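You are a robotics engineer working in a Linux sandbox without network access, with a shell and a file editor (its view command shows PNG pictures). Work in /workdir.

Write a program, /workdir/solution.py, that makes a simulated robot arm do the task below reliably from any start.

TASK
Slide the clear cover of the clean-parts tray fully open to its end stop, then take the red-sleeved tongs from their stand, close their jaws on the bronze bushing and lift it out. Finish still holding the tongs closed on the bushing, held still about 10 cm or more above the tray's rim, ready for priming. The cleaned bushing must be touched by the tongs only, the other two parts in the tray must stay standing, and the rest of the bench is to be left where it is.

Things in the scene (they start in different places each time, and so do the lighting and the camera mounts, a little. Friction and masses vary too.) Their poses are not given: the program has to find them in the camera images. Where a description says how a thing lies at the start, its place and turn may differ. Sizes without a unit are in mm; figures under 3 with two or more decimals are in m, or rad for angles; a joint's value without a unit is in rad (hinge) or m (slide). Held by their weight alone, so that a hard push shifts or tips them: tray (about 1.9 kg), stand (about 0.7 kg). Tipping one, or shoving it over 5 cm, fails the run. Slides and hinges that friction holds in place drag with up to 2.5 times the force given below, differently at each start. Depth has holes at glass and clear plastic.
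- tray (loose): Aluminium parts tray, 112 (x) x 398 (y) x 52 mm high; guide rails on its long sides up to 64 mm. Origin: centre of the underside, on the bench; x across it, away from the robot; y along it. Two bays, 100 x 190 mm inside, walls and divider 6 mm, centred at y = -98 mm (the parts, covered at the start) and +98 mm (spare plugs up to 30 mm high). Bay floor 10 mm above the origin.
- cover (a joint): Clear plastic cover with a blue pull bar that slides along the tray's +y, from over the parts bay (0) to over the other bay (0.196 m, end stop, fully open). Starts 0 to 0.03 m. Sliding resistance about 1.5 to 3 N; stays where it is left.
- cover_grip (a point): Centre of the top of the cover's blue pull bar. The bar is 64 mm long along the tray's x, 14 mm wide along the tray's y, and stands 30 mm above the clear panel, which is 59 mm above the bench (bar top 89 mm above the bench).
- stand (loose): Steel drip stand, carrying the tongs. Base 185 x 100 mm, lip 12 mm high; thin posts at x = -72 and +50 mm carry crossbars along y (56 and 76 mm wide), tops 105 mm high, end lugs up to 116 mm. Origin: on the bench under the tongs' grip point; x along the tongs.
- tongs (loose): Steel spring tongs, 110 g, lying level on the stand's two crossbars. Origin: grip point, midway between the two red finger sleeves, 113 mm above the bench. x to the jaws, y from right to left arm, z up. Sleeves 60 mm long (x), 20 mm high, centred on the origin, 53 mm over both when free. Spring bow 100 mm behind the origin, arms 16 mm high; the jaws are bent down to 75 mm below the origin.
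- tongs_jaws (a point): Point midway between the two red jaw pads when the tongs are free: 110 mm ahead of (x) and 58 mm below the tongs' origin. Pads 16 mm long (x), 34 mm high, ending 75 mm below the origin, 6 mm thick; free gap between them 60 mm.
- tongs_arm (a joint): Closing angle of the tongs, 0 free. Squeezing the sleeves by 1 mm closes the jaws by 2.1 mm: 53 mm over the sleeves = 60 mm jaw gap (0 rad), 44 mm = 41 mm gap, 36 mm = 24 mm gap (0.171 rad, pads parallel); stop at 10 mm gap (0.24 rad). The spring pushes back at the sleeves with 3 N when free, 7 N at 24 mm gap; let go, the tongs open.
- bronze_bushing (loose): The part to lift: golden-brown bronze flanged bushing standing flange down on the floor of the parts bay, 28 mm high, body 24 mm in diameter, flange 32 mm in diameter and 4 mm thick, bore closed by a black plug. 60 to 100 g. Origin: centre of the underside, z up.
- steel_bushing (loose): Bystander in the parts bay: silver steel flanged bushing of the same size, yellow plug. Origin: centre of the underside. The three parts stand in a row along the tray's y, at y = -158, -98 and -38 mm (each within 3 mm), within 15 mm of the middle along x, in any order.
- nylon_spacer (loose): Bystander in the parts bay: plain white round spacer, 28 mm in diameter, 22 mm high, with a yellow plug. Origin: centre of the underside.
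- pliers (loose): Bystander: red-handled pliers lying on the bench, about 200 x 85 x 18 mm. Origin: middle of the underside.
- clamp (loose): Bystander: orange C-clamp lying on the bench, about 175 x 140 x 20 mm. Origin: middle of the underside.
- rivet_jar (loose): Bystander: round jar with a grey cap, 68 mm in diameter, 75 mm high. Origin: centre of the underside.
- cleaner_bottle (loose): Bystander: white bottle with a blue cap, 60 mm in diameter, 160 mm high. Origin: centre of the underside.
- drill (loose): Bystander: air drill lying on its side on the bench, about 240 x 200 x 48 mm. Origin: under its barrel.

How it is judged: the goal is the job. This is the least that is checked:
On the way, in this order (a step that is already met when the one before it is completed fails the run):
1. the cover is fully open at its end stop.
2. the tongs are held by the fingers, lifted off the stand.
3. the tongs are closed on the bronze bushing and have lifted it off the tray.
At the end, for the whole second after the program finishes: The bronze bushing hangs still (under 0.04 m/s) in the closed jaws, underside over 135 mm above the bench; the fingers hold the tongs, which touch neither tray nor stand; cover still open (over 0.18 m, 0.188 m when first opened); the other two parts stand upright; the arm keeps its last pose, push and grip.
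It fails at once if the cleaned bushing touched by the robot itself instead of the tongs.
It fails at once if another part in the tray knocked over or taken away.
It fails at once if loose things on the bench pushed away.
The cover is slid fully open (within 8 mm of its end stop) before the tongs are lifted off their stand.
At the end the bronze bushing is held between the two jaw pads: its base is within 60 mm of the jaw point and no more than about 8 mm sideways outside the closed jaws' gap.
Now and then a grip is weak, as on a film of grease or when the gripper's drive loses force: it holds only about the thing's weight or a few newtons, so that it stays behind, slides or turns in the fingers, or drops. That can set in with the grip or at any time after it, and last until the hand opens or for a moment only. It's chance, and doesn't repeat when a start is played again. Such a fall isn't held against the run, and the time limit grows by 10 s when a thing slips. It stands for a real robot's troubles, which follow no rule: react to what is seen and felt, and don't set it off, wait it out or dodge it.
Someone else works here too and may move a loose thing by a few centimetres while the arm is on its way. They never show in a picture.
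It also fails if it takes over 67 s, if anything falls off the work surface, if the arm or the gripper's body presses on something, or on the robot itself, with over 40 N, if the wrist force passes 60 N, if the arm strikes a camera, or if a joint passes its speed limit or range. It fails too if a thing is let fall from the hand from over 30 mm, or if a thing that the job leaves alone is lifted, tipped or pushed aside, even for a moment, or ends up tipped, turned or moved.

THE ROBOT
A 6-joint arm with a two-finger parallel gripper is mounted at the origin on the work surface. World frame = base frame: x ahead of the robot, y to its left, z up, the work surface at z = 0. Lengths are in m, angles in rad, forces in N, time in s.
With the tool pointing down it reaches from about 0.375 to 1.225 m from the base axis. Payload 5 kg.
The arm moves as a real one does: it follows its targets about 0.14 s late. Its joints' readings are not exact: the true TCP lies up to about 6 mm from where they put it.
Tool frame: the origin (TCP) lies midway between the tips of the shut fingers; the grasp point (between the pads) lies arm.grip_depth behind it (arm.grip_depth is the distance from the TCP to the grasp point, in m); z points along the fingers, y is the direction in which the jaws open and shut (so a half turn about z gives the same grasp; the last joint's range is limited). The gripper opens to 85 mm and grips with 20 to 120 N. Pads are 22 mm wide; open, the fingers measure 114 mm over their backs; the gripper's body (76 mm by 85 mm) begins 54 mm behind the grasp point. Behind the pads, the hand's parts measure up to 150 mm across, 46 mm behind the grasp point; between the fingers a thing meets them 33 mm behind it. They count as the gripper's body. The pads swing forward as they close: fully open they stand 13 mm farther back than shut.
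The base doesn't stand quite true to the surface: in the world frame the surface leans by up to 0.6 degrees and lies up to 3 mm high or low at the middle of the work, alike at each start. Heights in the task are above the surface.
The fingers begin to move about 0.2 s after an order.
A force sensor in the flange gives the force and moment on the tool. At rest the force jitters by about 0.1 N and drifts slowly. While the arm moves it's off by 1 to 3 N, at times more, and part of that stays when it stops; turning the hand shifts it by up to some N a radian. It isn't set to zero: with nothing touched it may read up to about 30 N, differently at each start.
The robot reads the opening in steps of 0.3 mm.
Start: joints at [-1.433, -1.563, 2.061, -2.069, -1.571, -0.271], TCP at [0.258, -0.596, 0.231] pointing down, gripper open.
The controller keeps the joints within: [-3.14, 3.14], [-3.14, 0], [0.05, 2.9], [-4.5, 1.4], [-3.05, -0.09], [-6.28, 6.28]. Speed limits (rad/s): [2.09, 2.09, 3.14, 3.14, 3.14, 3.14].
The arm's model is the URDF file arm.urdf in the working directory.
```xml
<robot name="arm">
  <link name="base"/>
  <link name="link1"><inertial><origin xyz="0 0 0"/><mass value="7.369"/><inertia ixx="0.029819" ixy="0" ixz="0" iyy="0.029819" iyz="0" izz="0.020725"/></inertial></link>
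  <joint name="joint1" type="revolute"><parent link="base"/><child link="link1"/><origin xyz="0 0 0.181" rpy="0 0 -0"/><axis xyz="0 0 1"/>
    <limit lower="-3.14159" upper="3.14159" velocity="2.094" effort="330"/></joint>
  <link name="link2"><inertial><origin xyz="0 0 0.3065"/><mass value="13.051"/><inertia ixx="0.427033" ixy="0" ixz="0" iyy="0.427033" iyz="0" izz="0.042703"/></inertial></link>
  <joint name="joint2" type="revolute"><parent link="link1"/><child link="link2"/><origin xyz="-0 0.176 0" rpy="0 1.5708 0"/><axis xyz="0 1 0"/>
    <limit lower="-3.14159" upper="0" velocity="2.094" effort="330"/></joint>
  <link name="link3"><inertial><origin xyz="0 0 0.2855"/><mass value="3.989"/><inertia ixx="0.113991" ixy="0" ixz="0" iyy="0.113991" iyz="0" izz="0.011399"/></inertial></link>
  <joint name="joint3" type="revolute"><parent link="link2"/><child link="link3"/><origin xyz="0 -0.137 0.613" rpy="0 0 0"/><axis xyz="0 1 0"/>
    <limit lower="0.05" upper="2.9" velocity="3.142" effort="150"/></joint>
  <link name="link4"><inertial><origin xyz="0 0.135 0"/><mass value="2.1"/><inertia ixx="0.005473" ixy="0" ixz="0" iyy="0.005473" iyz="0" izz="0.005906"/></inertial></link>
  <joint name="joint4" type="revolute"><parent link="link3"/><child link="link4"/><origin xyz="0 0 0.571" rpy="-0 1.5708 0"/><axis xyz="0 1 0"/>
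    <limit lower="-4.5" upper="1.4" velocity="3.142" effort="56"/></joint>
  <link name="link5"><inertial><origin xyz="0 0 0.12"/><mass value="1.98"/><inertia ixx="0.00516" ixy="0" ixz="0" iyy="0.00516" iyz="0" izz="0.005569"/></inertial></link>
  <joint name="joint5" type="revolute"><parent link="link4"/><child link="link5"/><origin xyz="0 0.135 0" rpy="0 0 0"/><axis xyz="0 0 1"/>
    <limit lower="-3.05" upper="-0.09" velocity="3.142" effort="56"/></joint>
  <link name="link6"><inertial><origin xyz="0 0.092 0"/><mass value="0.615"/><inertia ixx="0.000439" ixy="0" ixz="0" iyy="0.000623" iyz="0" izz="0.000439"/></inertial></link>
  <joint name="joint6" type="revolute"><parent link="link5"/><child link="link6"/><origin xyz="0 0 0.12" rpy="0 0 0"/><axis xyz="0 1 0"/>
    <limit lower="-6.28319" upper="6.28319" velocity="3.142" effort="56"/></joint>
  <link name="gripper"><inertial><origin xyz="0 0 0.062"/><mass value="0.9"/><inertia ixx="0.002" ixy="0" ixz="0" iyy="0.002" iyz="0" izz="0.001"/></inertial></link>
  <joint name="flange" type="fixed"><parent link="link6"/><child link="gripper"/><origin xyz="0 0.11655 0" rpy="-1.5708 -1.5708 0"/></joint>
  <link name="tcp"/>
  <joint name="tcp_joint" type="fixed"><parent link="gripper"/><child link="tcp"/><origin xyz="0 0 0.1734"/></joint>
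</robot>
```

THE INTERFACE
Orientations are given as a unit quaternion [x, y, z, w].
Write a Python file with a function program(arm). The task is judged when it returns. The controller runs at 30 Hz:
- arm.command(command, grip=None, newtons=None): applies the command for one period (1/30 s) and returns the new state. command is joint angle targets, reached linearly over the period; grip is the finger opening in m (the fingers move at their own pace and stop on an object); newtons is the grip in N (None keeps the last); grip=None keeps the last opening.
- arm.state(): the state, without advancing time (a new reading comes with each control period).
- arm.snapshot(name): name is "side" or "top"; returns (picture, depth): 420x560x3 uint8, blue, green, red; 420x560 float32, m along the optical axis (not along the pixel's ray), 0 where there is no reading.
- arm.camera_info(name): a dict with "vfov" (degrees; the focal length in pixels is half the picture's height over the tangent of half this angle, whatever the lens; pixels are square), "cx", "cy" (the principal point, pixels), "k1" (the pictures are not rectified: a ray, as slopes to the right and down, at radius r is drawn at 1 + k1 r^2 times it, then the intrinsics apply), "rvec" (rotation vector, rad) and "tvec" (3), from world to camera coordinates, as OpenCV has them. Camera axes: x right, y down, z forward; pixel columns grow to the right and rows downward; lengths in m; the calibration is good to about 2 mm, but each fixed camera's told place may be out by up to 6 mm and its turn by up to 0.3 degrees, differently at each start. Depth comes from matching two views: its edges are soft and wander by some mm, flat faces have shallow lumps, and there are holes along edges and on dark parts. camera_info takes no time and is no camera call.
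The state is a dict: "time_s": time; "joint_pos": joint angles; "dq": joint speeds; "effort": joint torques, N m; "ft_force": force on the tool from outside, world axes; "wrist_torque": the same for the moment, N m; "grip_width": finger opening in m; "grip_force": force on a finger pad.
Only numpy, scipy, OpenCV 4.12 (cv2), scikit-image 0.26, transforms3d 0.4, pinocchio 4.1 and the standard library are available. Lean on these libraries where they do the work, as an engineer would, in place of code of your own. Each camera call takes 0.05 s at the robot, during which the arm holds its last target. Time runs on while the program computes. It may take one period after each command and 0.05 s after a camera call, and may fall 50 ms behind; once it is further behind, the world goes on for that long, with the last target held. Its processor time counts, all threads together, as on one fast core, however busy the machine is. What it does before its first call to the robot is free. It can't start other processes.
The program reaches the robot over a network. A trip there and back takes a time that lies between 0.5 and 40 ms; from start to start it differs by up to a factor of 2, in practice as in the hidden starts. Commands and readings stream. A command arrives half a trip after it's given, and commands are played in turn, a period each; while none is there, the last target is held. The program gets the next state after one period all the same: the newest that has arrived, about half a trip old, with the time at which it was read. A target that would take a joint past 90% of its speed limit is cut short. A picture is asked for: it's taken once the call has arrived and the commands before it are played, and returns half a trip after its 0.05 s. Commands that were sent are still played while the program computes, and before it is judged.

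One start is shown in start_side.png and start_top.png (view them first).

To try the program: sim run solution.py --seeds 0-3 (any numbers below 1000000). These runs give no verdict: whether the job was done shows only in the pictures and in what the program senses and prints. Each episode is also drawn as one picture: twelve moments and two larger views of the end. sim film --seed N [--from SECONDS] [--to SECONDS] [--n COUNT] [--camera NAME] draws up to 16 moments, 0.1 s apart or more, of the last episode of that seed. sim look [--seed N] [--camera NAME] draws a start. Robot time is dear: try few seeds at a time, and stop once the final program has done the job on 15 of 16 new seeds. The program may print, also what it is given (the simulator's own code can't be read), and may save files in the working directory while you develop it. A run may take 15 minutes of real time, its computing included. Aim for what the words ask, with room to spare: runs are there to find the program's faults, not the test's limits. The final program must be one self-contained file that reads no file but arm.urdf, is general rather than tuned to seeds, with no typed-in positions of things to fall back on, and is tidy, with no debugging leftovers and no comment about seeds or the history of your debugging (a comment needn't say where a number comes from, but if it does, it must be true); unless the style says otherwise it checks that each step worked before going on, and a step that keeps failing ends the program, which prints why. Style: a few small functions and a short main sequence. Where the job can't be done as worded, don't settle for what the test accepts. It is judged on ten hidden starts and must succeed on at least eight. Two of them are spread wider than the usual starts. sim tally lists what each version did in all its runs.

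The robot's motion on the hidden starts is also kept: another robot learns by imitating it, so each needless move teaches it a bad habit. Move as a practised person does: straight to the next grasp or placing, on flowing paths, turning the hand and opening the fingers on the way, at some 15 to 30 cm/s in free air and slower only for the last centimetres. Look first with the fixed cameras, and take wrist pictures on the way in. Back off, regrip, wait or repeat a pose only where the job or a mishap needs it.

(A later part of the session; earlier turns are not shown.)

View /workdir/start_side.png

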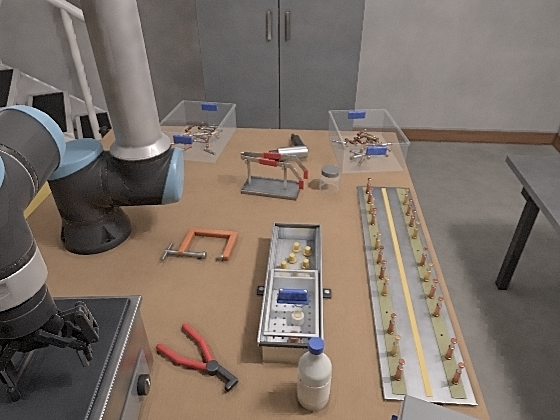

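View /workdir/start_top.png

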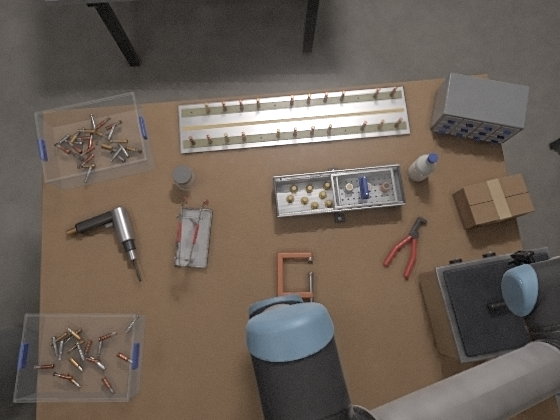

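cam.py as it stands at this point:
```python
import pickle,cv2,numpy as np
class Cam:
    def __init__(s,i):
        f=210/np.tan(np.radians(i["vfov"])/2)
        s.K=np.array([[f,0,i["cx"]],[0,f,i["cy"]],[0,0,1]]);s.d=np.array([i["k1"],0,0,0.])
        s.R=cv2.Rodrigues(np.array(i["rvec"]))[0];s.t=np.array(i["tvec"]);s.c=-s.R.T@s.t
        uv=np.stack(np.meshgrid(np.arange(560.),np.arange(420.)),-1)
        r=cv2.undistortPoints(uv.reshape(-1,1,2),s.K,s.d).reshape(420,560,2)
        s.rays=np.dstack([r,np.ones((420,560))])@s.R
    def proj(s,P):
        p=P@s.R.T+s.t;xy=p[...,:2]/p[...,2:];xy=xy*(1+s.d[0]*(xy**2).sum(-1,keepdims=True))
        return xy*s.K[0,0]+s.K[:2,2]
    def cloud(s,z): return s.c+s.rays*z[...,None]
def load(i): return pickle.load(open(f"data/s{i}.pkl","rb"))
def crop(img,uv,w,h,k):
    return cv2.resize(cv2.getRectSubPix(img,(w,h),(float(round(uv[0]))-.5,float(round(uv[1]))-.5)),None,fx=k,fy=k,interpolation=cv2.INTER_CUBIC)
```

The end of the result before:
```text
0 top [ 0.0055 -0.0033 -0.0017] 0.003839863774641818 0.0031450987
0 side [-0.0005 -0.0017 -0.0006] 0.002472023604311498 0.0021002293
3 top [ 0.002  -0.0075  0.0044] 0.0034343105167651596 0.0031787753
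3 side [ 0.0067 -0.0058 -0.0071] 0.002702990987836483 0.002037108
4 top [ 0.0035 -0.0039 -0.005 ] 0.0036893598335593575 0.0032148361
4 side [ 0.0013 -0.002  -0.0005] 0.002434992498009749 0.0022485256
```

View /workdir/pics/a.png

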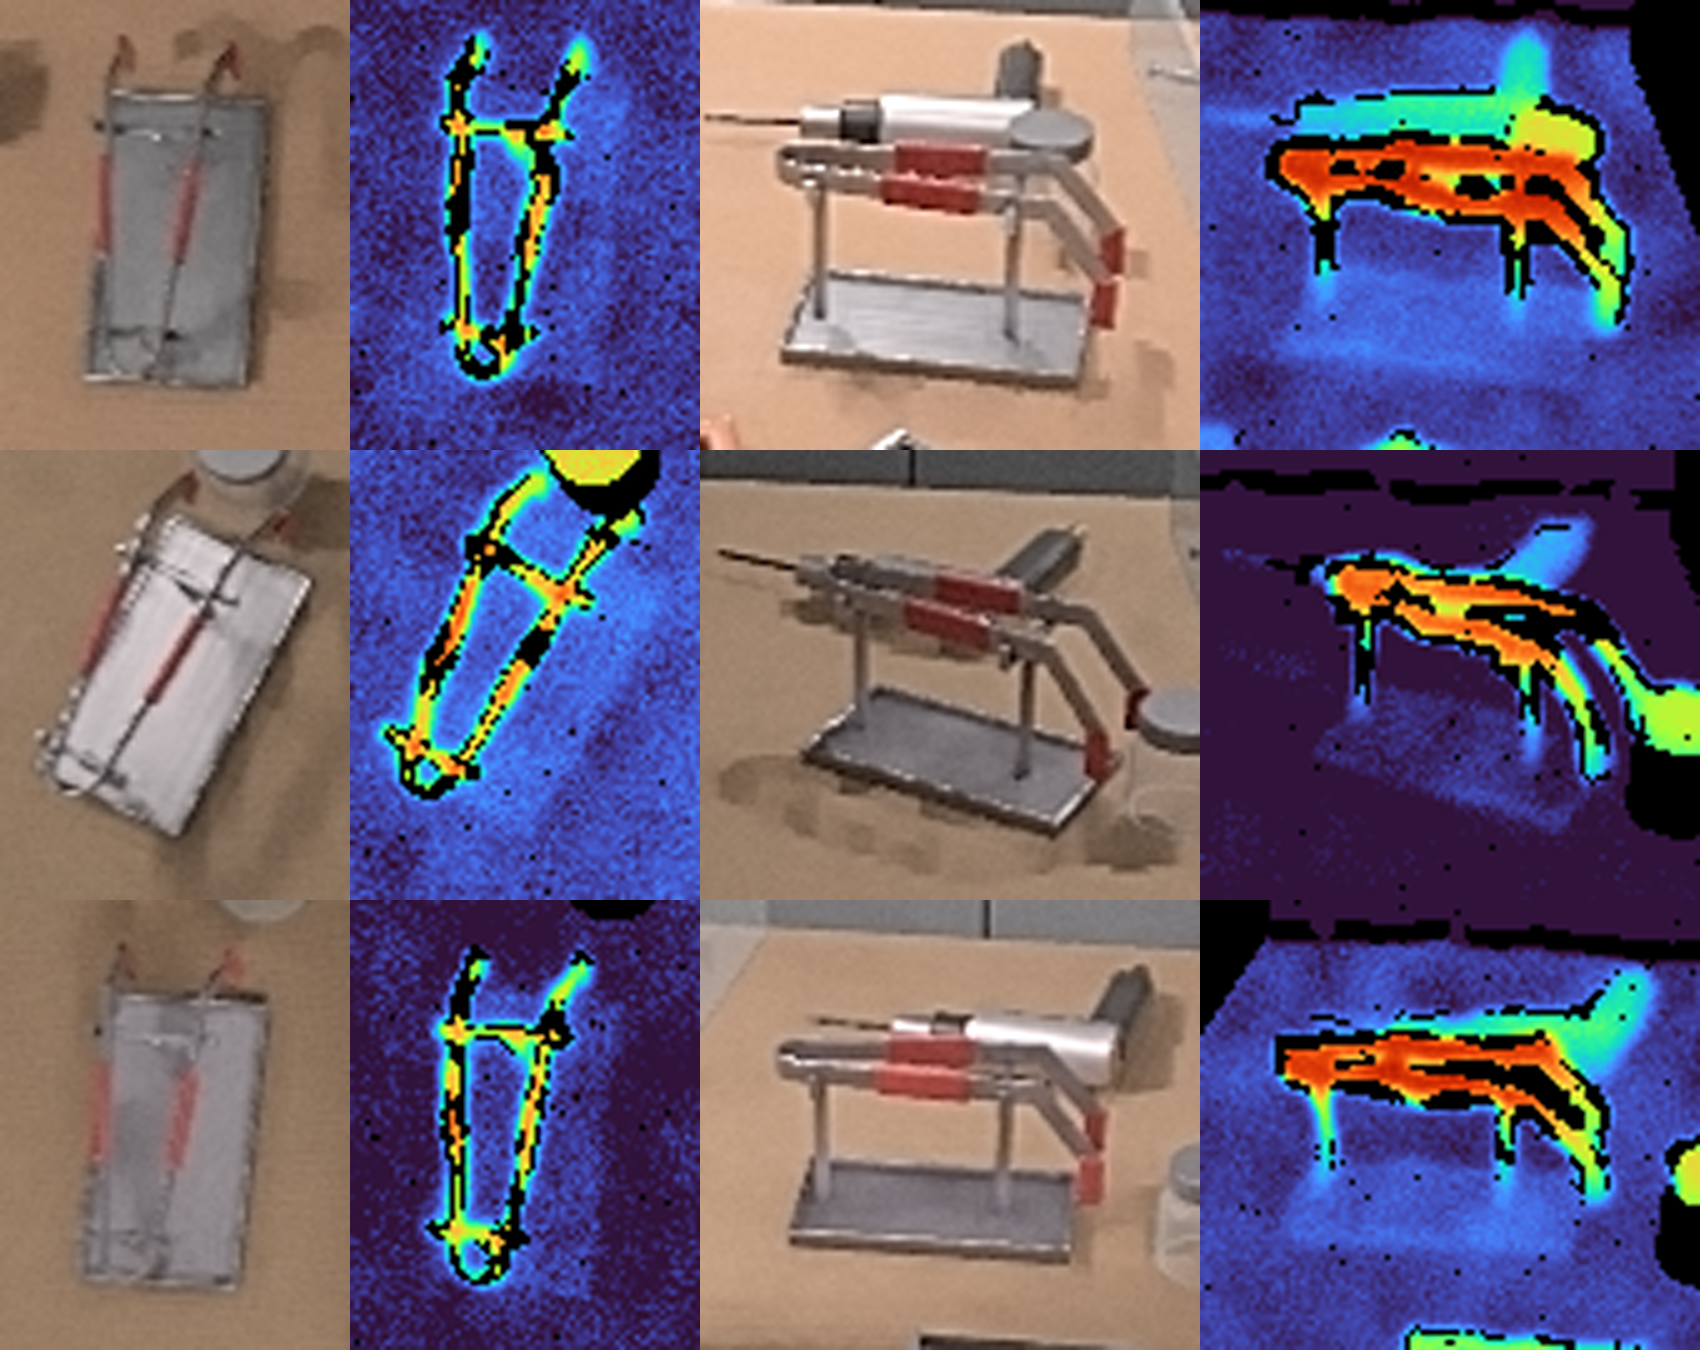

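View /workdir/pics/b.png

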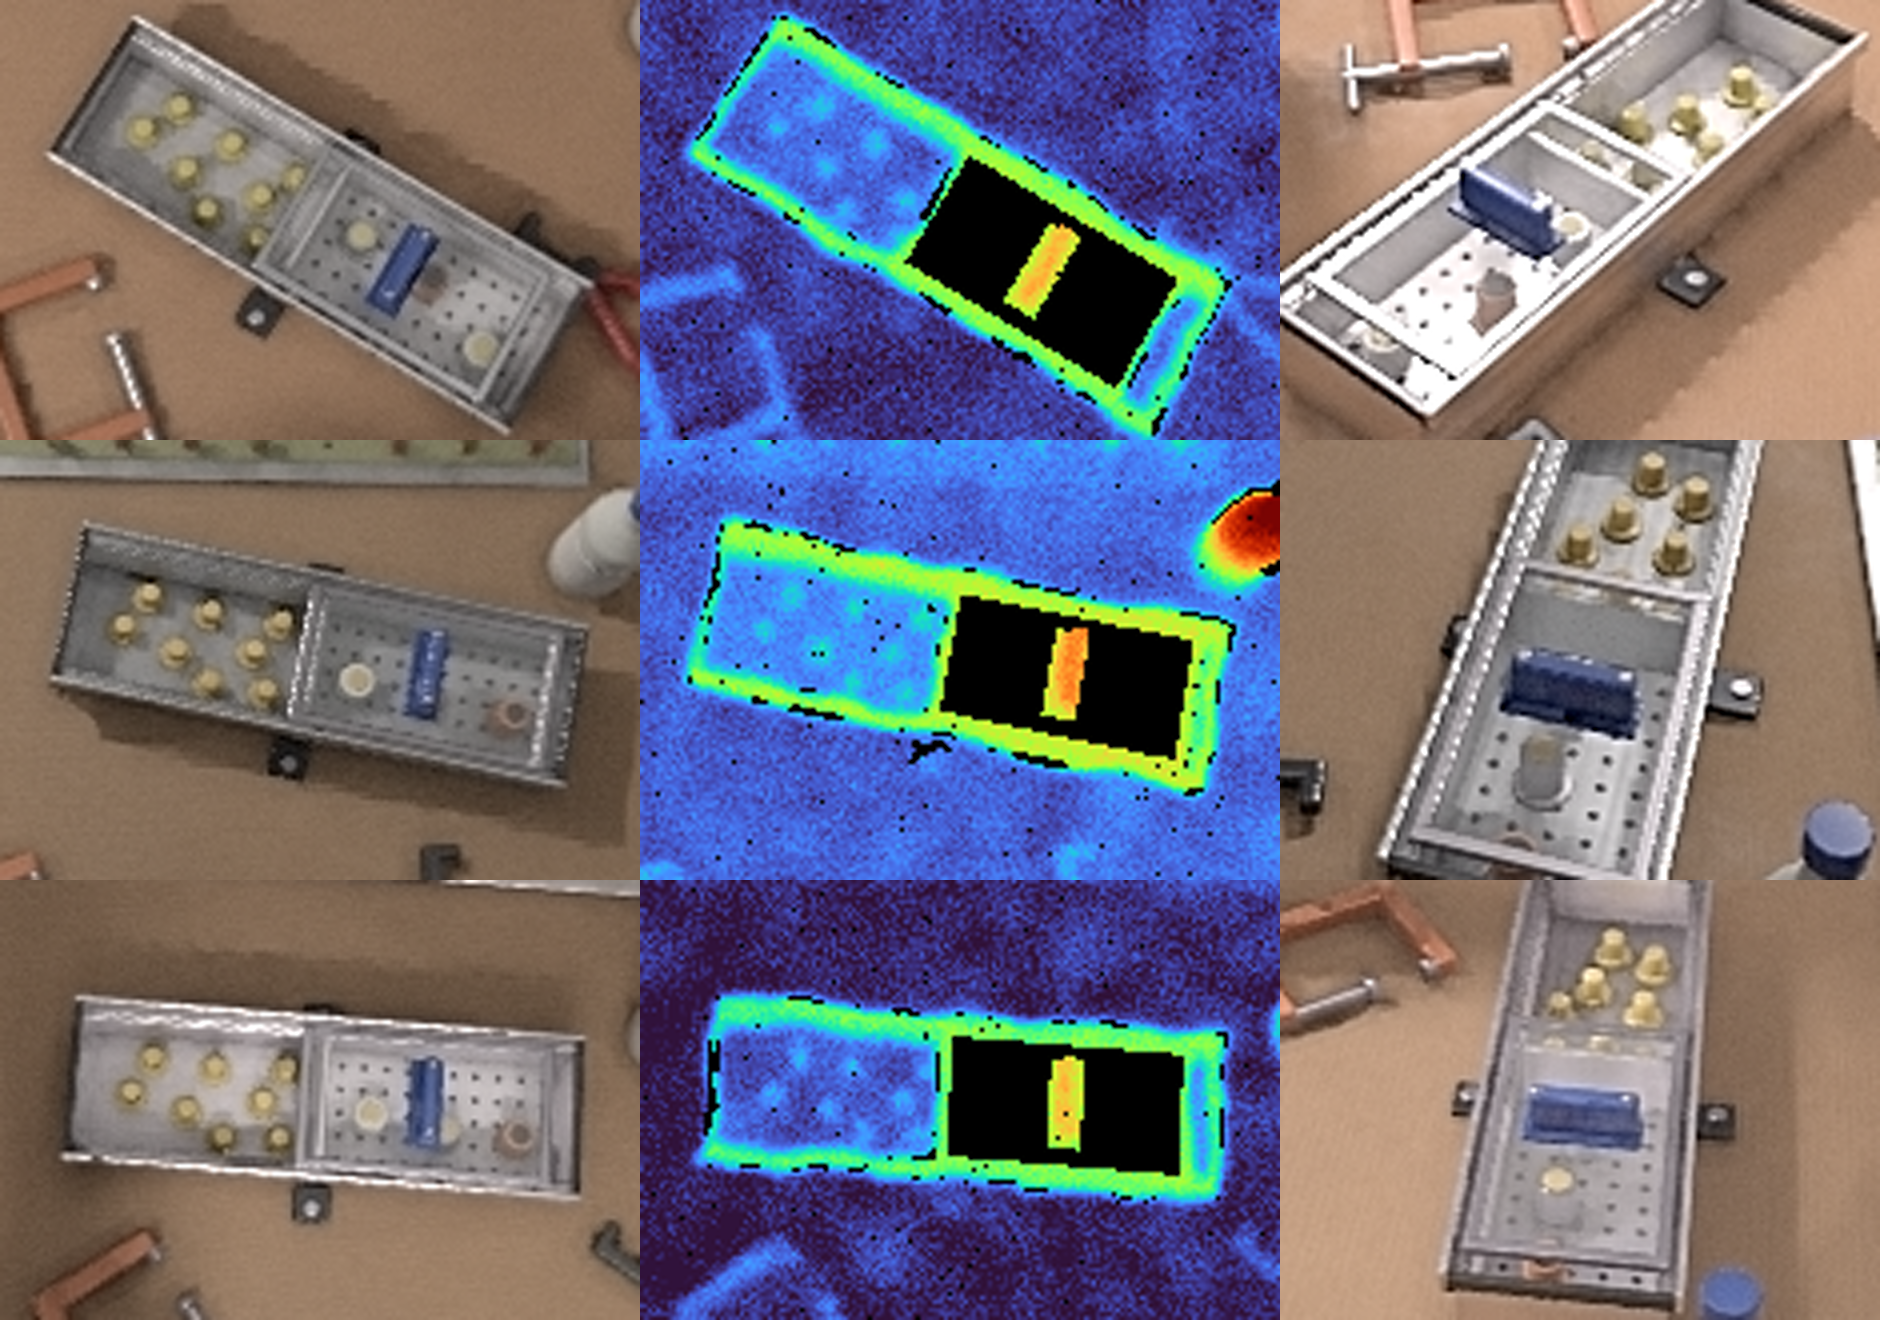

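```bash
cd /workdir; cat > v3.py <<'E'
from cam import *
import pinocchio as pin
m=pin.buildModelFromUrdf("arm.urdf");dd=m.createData()
pin.framesForwardKinematics(m,dd,np.array([-1.433, -1.563, 2.061, -2.069, -1.571, -0.271]));print(dd.oMf[m.getFrameId("tcp")])
rows=[]
for i in range(8):
    d=load(i);r=[]
    for n in("top","side"):
        im=d[n][0][0].astype(np.float32);b,g,rr=cv2.split(im);s=im.sum(2)+30
        red=(rr-g-abs(g-b))/s;blue=(b-np.maximum(rr,g))/s
        o=np.dstack([np.clip(blue/.25,0,1),0*red,np.clip(red/.35,0,1)])*255
        r.append(o[120:330,130:470] if n=="top" else o[110:350,150:400][:210])
    rows.append(np.hstack(r))
cv2.imwrite("pics/a.png",cv2.resize(np.hstack([np.vstack(rows[:4]),np.vstack(rows[4:])]).astype(np.uint8),None,fx=1.6,fy=1.6))
for i in range(8):
  d=load(i)
  for n in("top","side"):
        cam=Cam(d[n+"_info"])
        P=cam.cloud(d[n][0][1]);m=(abs(P[...,2])<.015)&(P[...,0]>.2)&(P[...,0]<.8)&(abs(P[...,1])<.6)
        Q=P[m]
        for _ in range(4):
            A=np.c_[Q[:,0]-.6,Q[:,1],np.ones(len(Q))];co=np.linalg.lstsq(A,Q[:,2],rcond=None)[0];r=Q[:,2]-A@co;Q=Q[abs(r)<2.5*r.std()]
        print(i,n,co.round(4),end=" ")
  P=Cam(d["top_info"]).cloud(d["top"][0][1]);m=(abs(P[...,0]-.27)<.05)&(abs(P[...,1]+.48)<.03);print(np.median(P[m][:,2]))
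E
python3 v3.py
```

View /workdir/pics/a.png

```text
  R =
    0.397508    -0.917598 -0.000178146
   -0.917598    -0.397508 -0.000223903
 0.000134638  0.000252469           -1
  p =  0.258346 -0.596653  0.231304

0 top [ 0.0057 -0.0035 -0.0016] 0 side [-0.     -0.0015 -0.0005] 0.5419588669351454
1 top [ 0.0038  0.0003 -0.0073] 1 side [ 0.0023 -0.0047 -0.0036] 0.5302490841151049
2 top [ 0.0066 -0.0047  0.0013] 2 side [ 0.0095 -0.0016  0.003 ] 0.5449509637250435
3 top [ 0.0033 -0.0084  0.005 ] 3 side [ 0.0066 -0.008  -0.008 ] 0.5434164155671202
4 top [ 0.0037 -0.0049 -0.0054] 4 side [ 0.0018 -0.002  -0.0004] 0.5413612287838784
5 top [ 0.0054 -0.0044 -0.0049] 5 side [ 0.0049 -0.0005  0.0041] 0.5319472996534723
6 top [ 0.0049 -0.0092  0.0013] 6 side [ 0.0068 -0.0047  0.0043] 0.5487024420475902
7 top [ 0.0091 -0.0056 -0.0014] 7 side [ 0.0047 -0.0042  0.0032] 0.5434551099743724
```

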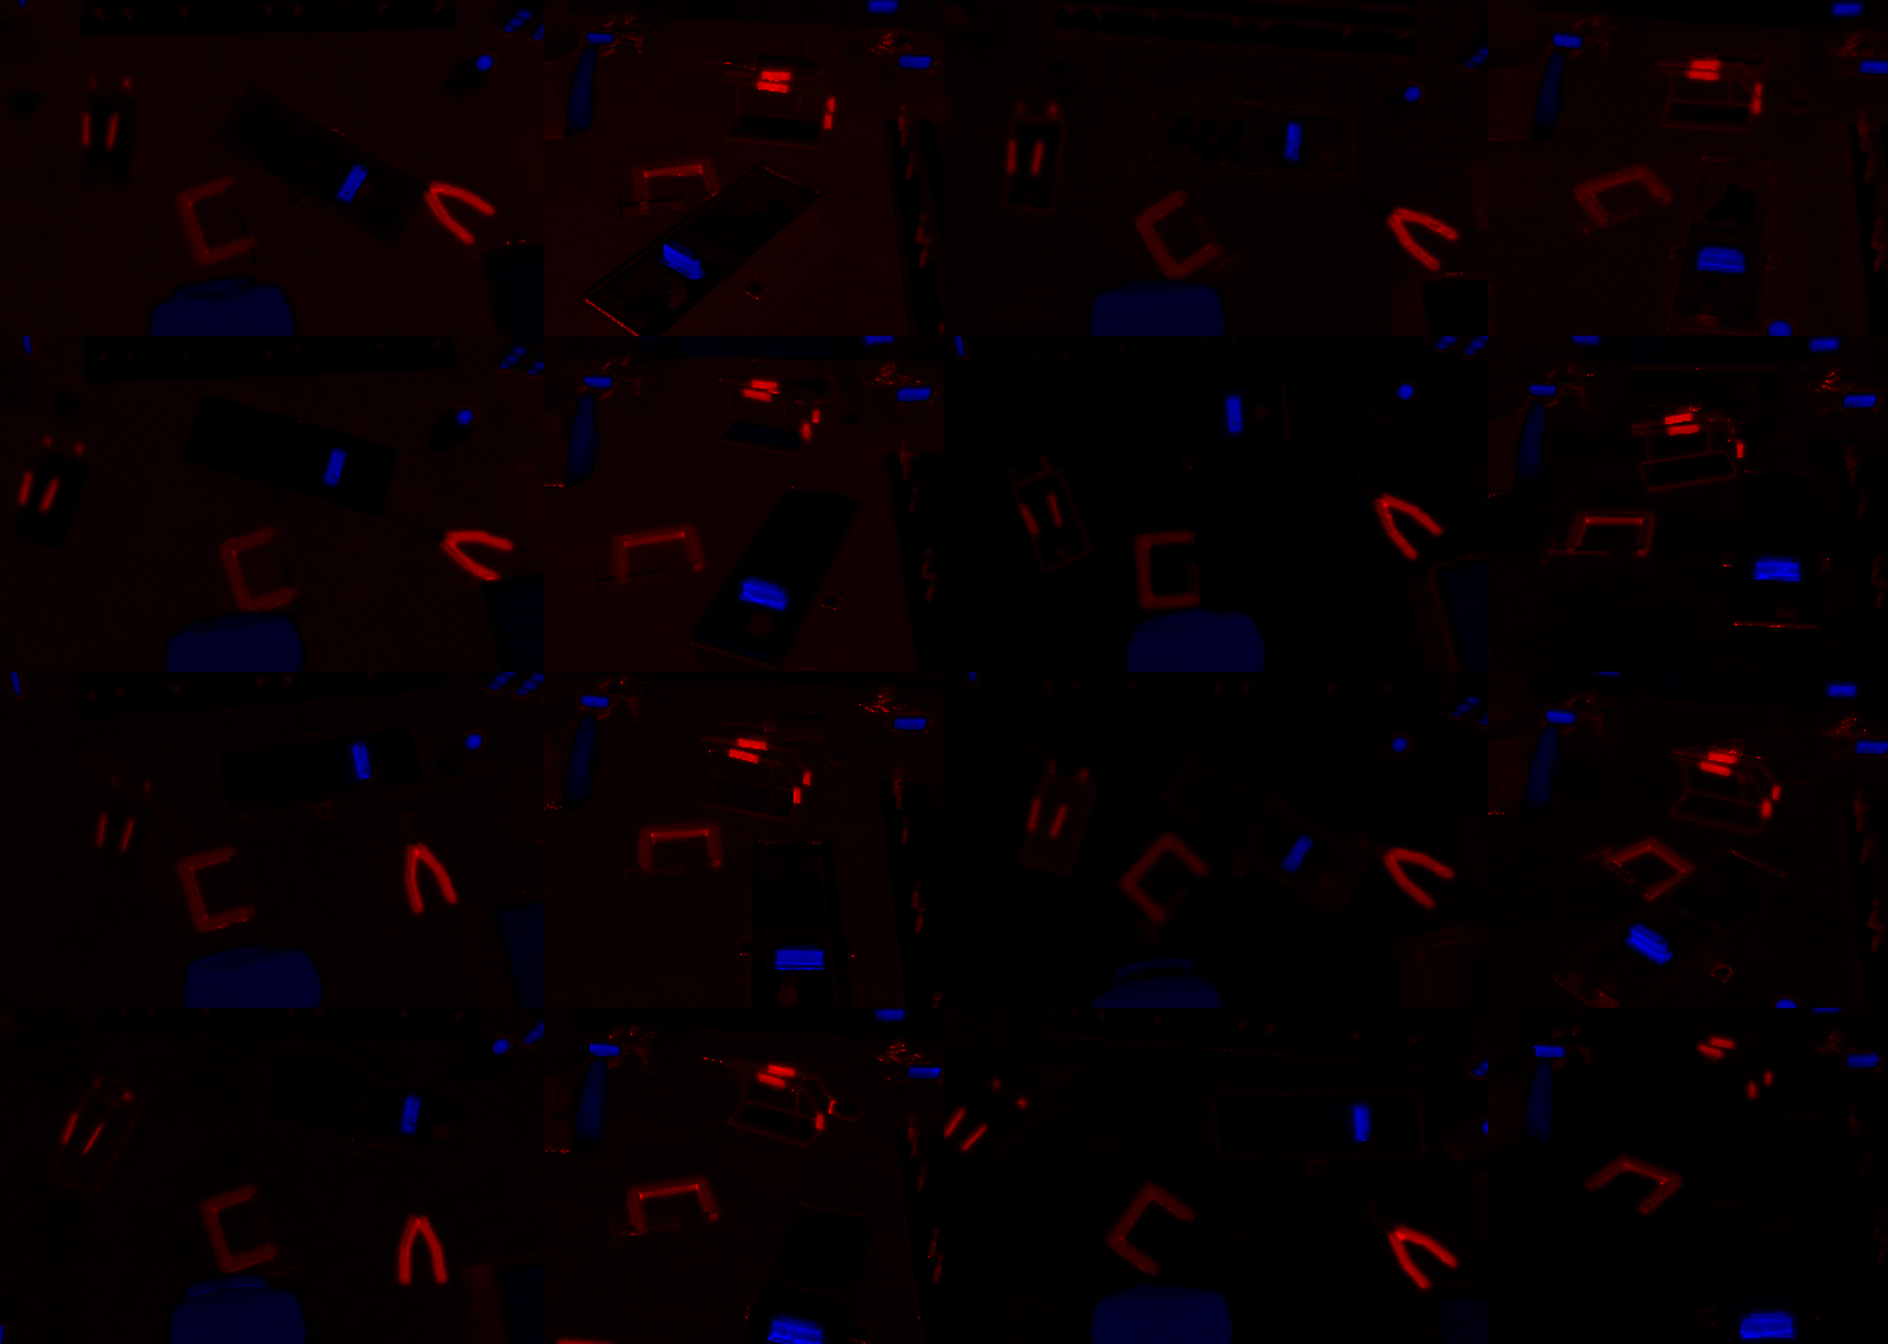

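```bash
cd /workdir; cat > per.py <<'E'
import cv2, numpy as np, itertools, pickle, time
from scipy.optimize import least_squares
from scipy.spatial.transform import Rotation
def load(i): return pickle.load(open(f"data/s{i}.pkl","rb"))
def rot(yaw,pitch=0.,roll=0.): return Rotation.from_euler("ZYX",[yaw,pitch,roll]).as_matrix()
class Camera:
    def __init__(s,info,depth):
        f=210/np.tan(np.radians(info["vfov"])/2)
        s.f,s.pp,s.k1=f,np.array([info["cx"],info["cy"]]),info["k1"]
        s.R=cv2.Rodrigues(np.array(info["rvec"]))[0];s.c=-s.R.T@info["tvec"]
        xy=(np.dstack(np.meshgrid(np.arange(560.),np.arange(420.)))-s.pp)/f
        u=xy
        for _ in range(3): u=xy/(1+s.k1*(u**2).sum(-1,keepdims=True))
        rays=np.dstack([u,np.ones((420,560))])
        P=(s.c+rays@s.R*depth[...,None])[::3,::3].reshape(-1,3)
        Q=P[(abs(P[:,2])<.02)&(abs(P[:,0]-.55)<.3)&(abs(P[:,1])<.6)]
        for _ in range(5):
            A=np.c_[Q[:,:2],np.ones(len(Q))];co=np.linalg.lstsq(A,Q[:,2],rcond=None)[0];r=Q[:,2]-A@co;Q=Q[abs(r)<2.2*r.std()]
        s.plane=co
        L=rot(0,co[0],-co[1]);s.R=s.R@L.T;s.c=L@(s.c-[0,0,co[2]])
        s.rays=(rays@s.R).astype(np.float32)
    def project(s,P):
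        p=(P-s.c)@s.R.T;xy=p[...,:2]/p[...,2:]
        return xy*(1+s.k1*(xy**2).sum(-1,keepdims=True))*s.f+s.pp
class View:
    def __init__(s,cam,pic,depth):
        s.cam=cam;s.pic=pic;s.depth=depth
        s.xyz=cam.c+cam.rays*np.where(depth>0,depth,np.nan)[...,None]
        b,g,r=cv2.split(pic.astype(np.float32));t=b+g+r+30
        s.red=(r-g-abs(g-b))/t;s.blue=(b-np.maximum(r,g))/t
def views(d): return [View(Camera(d[n+"_info"],d[n][0][1]),*d[n][0]) for n in("top","side")]
def local(P,pose): return (P-[pose[0],pose[1],0])@rot(pose[2])
def rim_gap(P,pose):
    q=abs(local(P,pose))[:,:2]-[.052,.196]
    return q.max(1)
def rim_points(v,c):
    P=v.xyz.reshape(-1,3);P=P[(P[:,2]>.045)&(P[:,2]<.07)];return P[np.hypot(*(P[:,:2]-c[:2]).T)<.36]
def find_tray(v):
    m=(v.blue>.08)&(abs(v.xyz[...,2]-.08)<.02)
    n,lab,st,_=cv2.connectedComponentsWithStats(m.astype(np.uint8));best=(0,None)
    for k in np.flatnonzero(st[1:,4]>25)+1:
        c=np.median(v.xyz[lab==k],0);P=rim_points(v,c)[::3]
        for yaw in np.arange(-1.5,1.5,.05):
            pose=np.r_[c[:2]+rot(yaw)[:2,1]*.083,yaw]
            s=(abs(rim_gap(P,pose))<.012).sum()
            if s>best[0]:best=(s,pose)
    return best[1]
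def fit_tray(v,pose):
    P=rim_points(v,pose)
    for w in(.03,.012):
        Q=P[abs(rim_gap(P,pose))<w];l=abs(local(Q,pose));Q=Q[(l[:,0]<.035)|(l[:,1]<.18)]
        pose=least_squares(lambda p:rim_gap(Q,p),pose,loss="soft_l1",f_scale=.004).x
    return pose
def box(x,y,z): return np.array(list(itertools.product(x,y,z)))
def tongs_boxes(closing=0,t=.008):
    out=[]
    for s in(-1,1):
        R=rot(s*(.171-closing)/2);h=np.array([-.1,0,0])
        for b in(box((-.03,.03),(s*.018,s*(.018-t)),(-.01,.01)),box((.102,.118),(s*.012,s*.018),(-.075,-.041))): out.append((b-h)@R.T+h)
    return np.array(out)
def render(cam,boxes,lo,size,blur):
    im=np.zeros((size[1]*4,size[0]*4),np.uint8)
    for c in ((cam.project(boxes)-lo+.5)*4-.5)*16:
        cv2.fillConvexPoly(im,cv2.convexHull(c.round().astype(np.int32)),255,cv2.LINE_8,4)
    return cv2.GaussianBlur(cv2.resize(im,tuple(size),interpolation=cv2.INTER_AREA).astype(np.float32)/255,(0,0),blur)
def fit(vs,colour,shape,p,steps,dbg=None):
    p=np.array(p,float);steps=np.array(steps)
    for blur in(2.5,1.0):
        win=[]
        for v in vs:
            uv=v.cam.project(shape(p)).reshape(-1,2);lo=np.maximum(uv.min(0)-10,0).astype(int);hi=np.minimum(uv.max(0)+10,(560,420)).astype(int)
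            im=getattr(v,colour)[lo[1]:hi[1],lo[0]:hi[0]];im=np.maximum(im-max(np.median(im),0),0)
            win.append((v.cam,lo,hi-lo,cv2.GaussianBlur(im,(0,0),np.sqrt(blur**2-.6))))
        def res(p):
            o=[]
            for cam,lo,size,im in win:
                m=render(cam,shape(p),lo,size,blur);o.append((m/np.linalg.norm(m)-im/np.linalg.norm(im)).ravel())
            return np.concatenate(o)
        for _ in range(5):
            r=res(p);J=np.array([(res(p+d)-res(p-d))/2 for d in np.diag(steps)]).T
            dp=np.linalg.lstsq(J,-r,rcond=None)[0];p+=dp*steps
            if abs(dp).max()<.1:break
    if dbg is not None:
        for cam,lo,size,im in win:
            m=render(cam,shape(p),lo,size,blur);dbg.append(np.dstack([m/m.max(),m/m.max(),im/im.max()]))
    return p,1-r@r/2/len(vs)
def tongs_shape(p,t=.008): return tongs_boxes(0,t)@rot(p[2]).T+[p[0],p[1],p[3] if len(p)>3 else .113]
def find_tongs(vs):
    v=vs[1];m=(v.red>.14)&(abs(v.xyz[...,2]-.113)<.02)
    n,lab,st,_=cv2.connectedComponentsWithStats(m.astype(np.uint8));best=(0,None)
    bl=[cv2.GaussianBlur(np.clip(w.red,0,.25),(0,0),1.5) for w in vs];C=tongs_boxes().mean(1)
    for k in np.flatnonzero(st[1:,4]>15)+1:
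        c=np.median(v.xyz[lab==k],0)
        for yaw in np.arange(-np.pi,np.pi,.13):
            g=np.array(list(itertools.product(np.arange(-.035,.036,.005),repeat=2)))+c[:2]
            P=np.c_[g,np.full(len(g),.113)][:,None]+C@rot(yaw).T
            s=sum(b[tuple(np.clip(w.cam.project(P).round().astype(int),0,(559,419)).T[::-1])].sum(0) for b,w in zip(bl,vs))
            if s.max()>best[0]:best=(s.max(),np.r_[g[s.argmax()],yaw])
    return best[1]
BAR=np.array([box((-.032,.032),(-.007,.007),(.059,.089))])
if __name__=="__main__":
    np.set_printoptions(precision=1,suppress=True,linewidth=200)
    plots=[np.zeros((1000,400,3),np.uint8) for _ in range(4)];dbg=[]
    for i in range(8):
        vs=views(load(i));t0=time.time();p0=find_tray(vs[0]);tr=[fit_tray(v,p0) for v in vs];t1=time.time()
        for j,(v,p) in enumerate(zip(vs,tr)):
            L=local(v.xyz.reshape(-1,3),p);L=L[(abs(L[:,0])<.09)&(abs(L[:,1])<.24)]
            for q in L[(L[:,2]>.045)&(L[:,2]<.07)]: plots[j][int(500-q[1]*2000),int(200+q[0]*2000)]=255
            for q in L[(L[:,1]>.02)&(L[:,1]<.17)]: plots[2+j][int(np.clip(250-q[2]*2000,0,999)),int(200+q[0]*2000)]=255
            for q in L[(abs(L[:,0])<.03)&(abs(L[:,1])>.16)]: plots[2+j][int(np.clip(600-q[2]*2000,0,999)),int(200+(q[1]-np.sign(q[1])*.146)*2000)]=255
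        g=find_tongs(vs);t2=time.time();tg=[fit([v],"red",tongs_shape,g,[.002,.002,.02],dbg) for v in vs];t3=time.time()
        bars=[fit([v],"blue",lambda b:(BAR+[b[0],b[1],0])@rot(p[2]).T+[p[0],p[1],0],[0,-.085],[.002,.002]) for v,p in zip(vs,tr)]
        S=np.array([1e3,1e3,57.3])
        print(i,"tray",tr[0]*S,(tr[1]-tr[0])*S,"tongs",tg[0][0]*S,(tg[1][0]-tg[0][0])*S,"%.2f %.2f"%(tg[0][1],tg[1][1]),"bar",bars[0][0]*1e3,bars[1][0]*1e3,"%.2f %.2f %.2f"%(t1-t0,t2-t1,t3-t2))
    cv2.imwrite("pics/a.png",np.hstack(plots))
    T=[cv2.resize(cv2.copyMakeBorder(x,0,80-x.shape[0],0,90-x.shape[1],0),None,fx=4,fy=4)*255 for x in dbg]
    cv2.imwrite("pics/b.png",np.vstack([np.hstack(T[k:k+4]) for k in range(0,16,4)]).clip(0,255).astype(np.uint8))
E
python3 per.py
```

View /workdir/pics/a.png

View /workdir/pics/b.png

```text
0 tray [ 489.1 -162.   -33.8] [-6.1 -1.8  1.4] tongs [547.9 242.1  -4.9] [-7.8 -6.2 -0.2] 0.94 0.95 bar [ -5.1 -72.8] [  1.  -78.7] 0.03 0.07 0.02
1 tray [574.7 -90.3 -18.9] [  2.7 -18.    0.6] tongs [505.7 376.3 -18. ] [  6.4 -19.7  -0. ] 0.96 0.95 bar [ -3.6 -97.5] [  1.1 -97.7] 0.03 0.06 0.02
2 tray [ 609.4 -160.3    3.9] [ -0.  -17.    0.2] tongs [508.3 221.2 -15.6] [-4.2 -6.7 -0.3] 0.93 0.92 bar [ -3.1 -95.5] [ -1.7 -90.1] 0.02 0.06 0.02
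3 tray [ 605.3 -218.7  -11.7] [-0.2 -7.8  0.7] tongs [526.  303.5 -23.1] [2.  8.9 0.4] 0.93 0.94 bar [ -3.1 -94.9] [  0.1 -89.8] 0.02 0.07 0.01
4 tray [ 552.1 -104.4   -0.5] [  0.9 -24.8   1.1] tongs [469.8 295.9   0.3] [-1.2 -3.4 -0.3] 0.94 0.96 bar [ -2.7 -99. ] [ -0.2 -83.3] 0.03 0.06 0.01
5 tray [640.2 -21.8  -2. ] [-0.2 -4.   0.3] tongs [465.3 252.4  16.7] [-2.3 -5.  -1. ] 0.85 0.88 bar [ -3.9 -98.6] [  -1.5 -104.8] 0.03 0.06 0.02
6 tray [ 517.4 -145.2  -32.6] [ -8.7 -20.5   0.6] tongs [513.4 234.3 -14.2] [ 7.1 -2.3 -0.8] 0.93 0.94 bar [  -4.2 -101.9] [  2.  -81.5] 0.03 0.06 0.02
7 tray [ 606.  -229.7    4.8] [ -3.  -12.3   1.2] tongs [517.  413.5 -31.1] [-4.  -7.3  0.1] 0.96 0.96 bar [ -1.6 -89.4] [ -1.8 -86.7] 0.03 0.06 0.01
```

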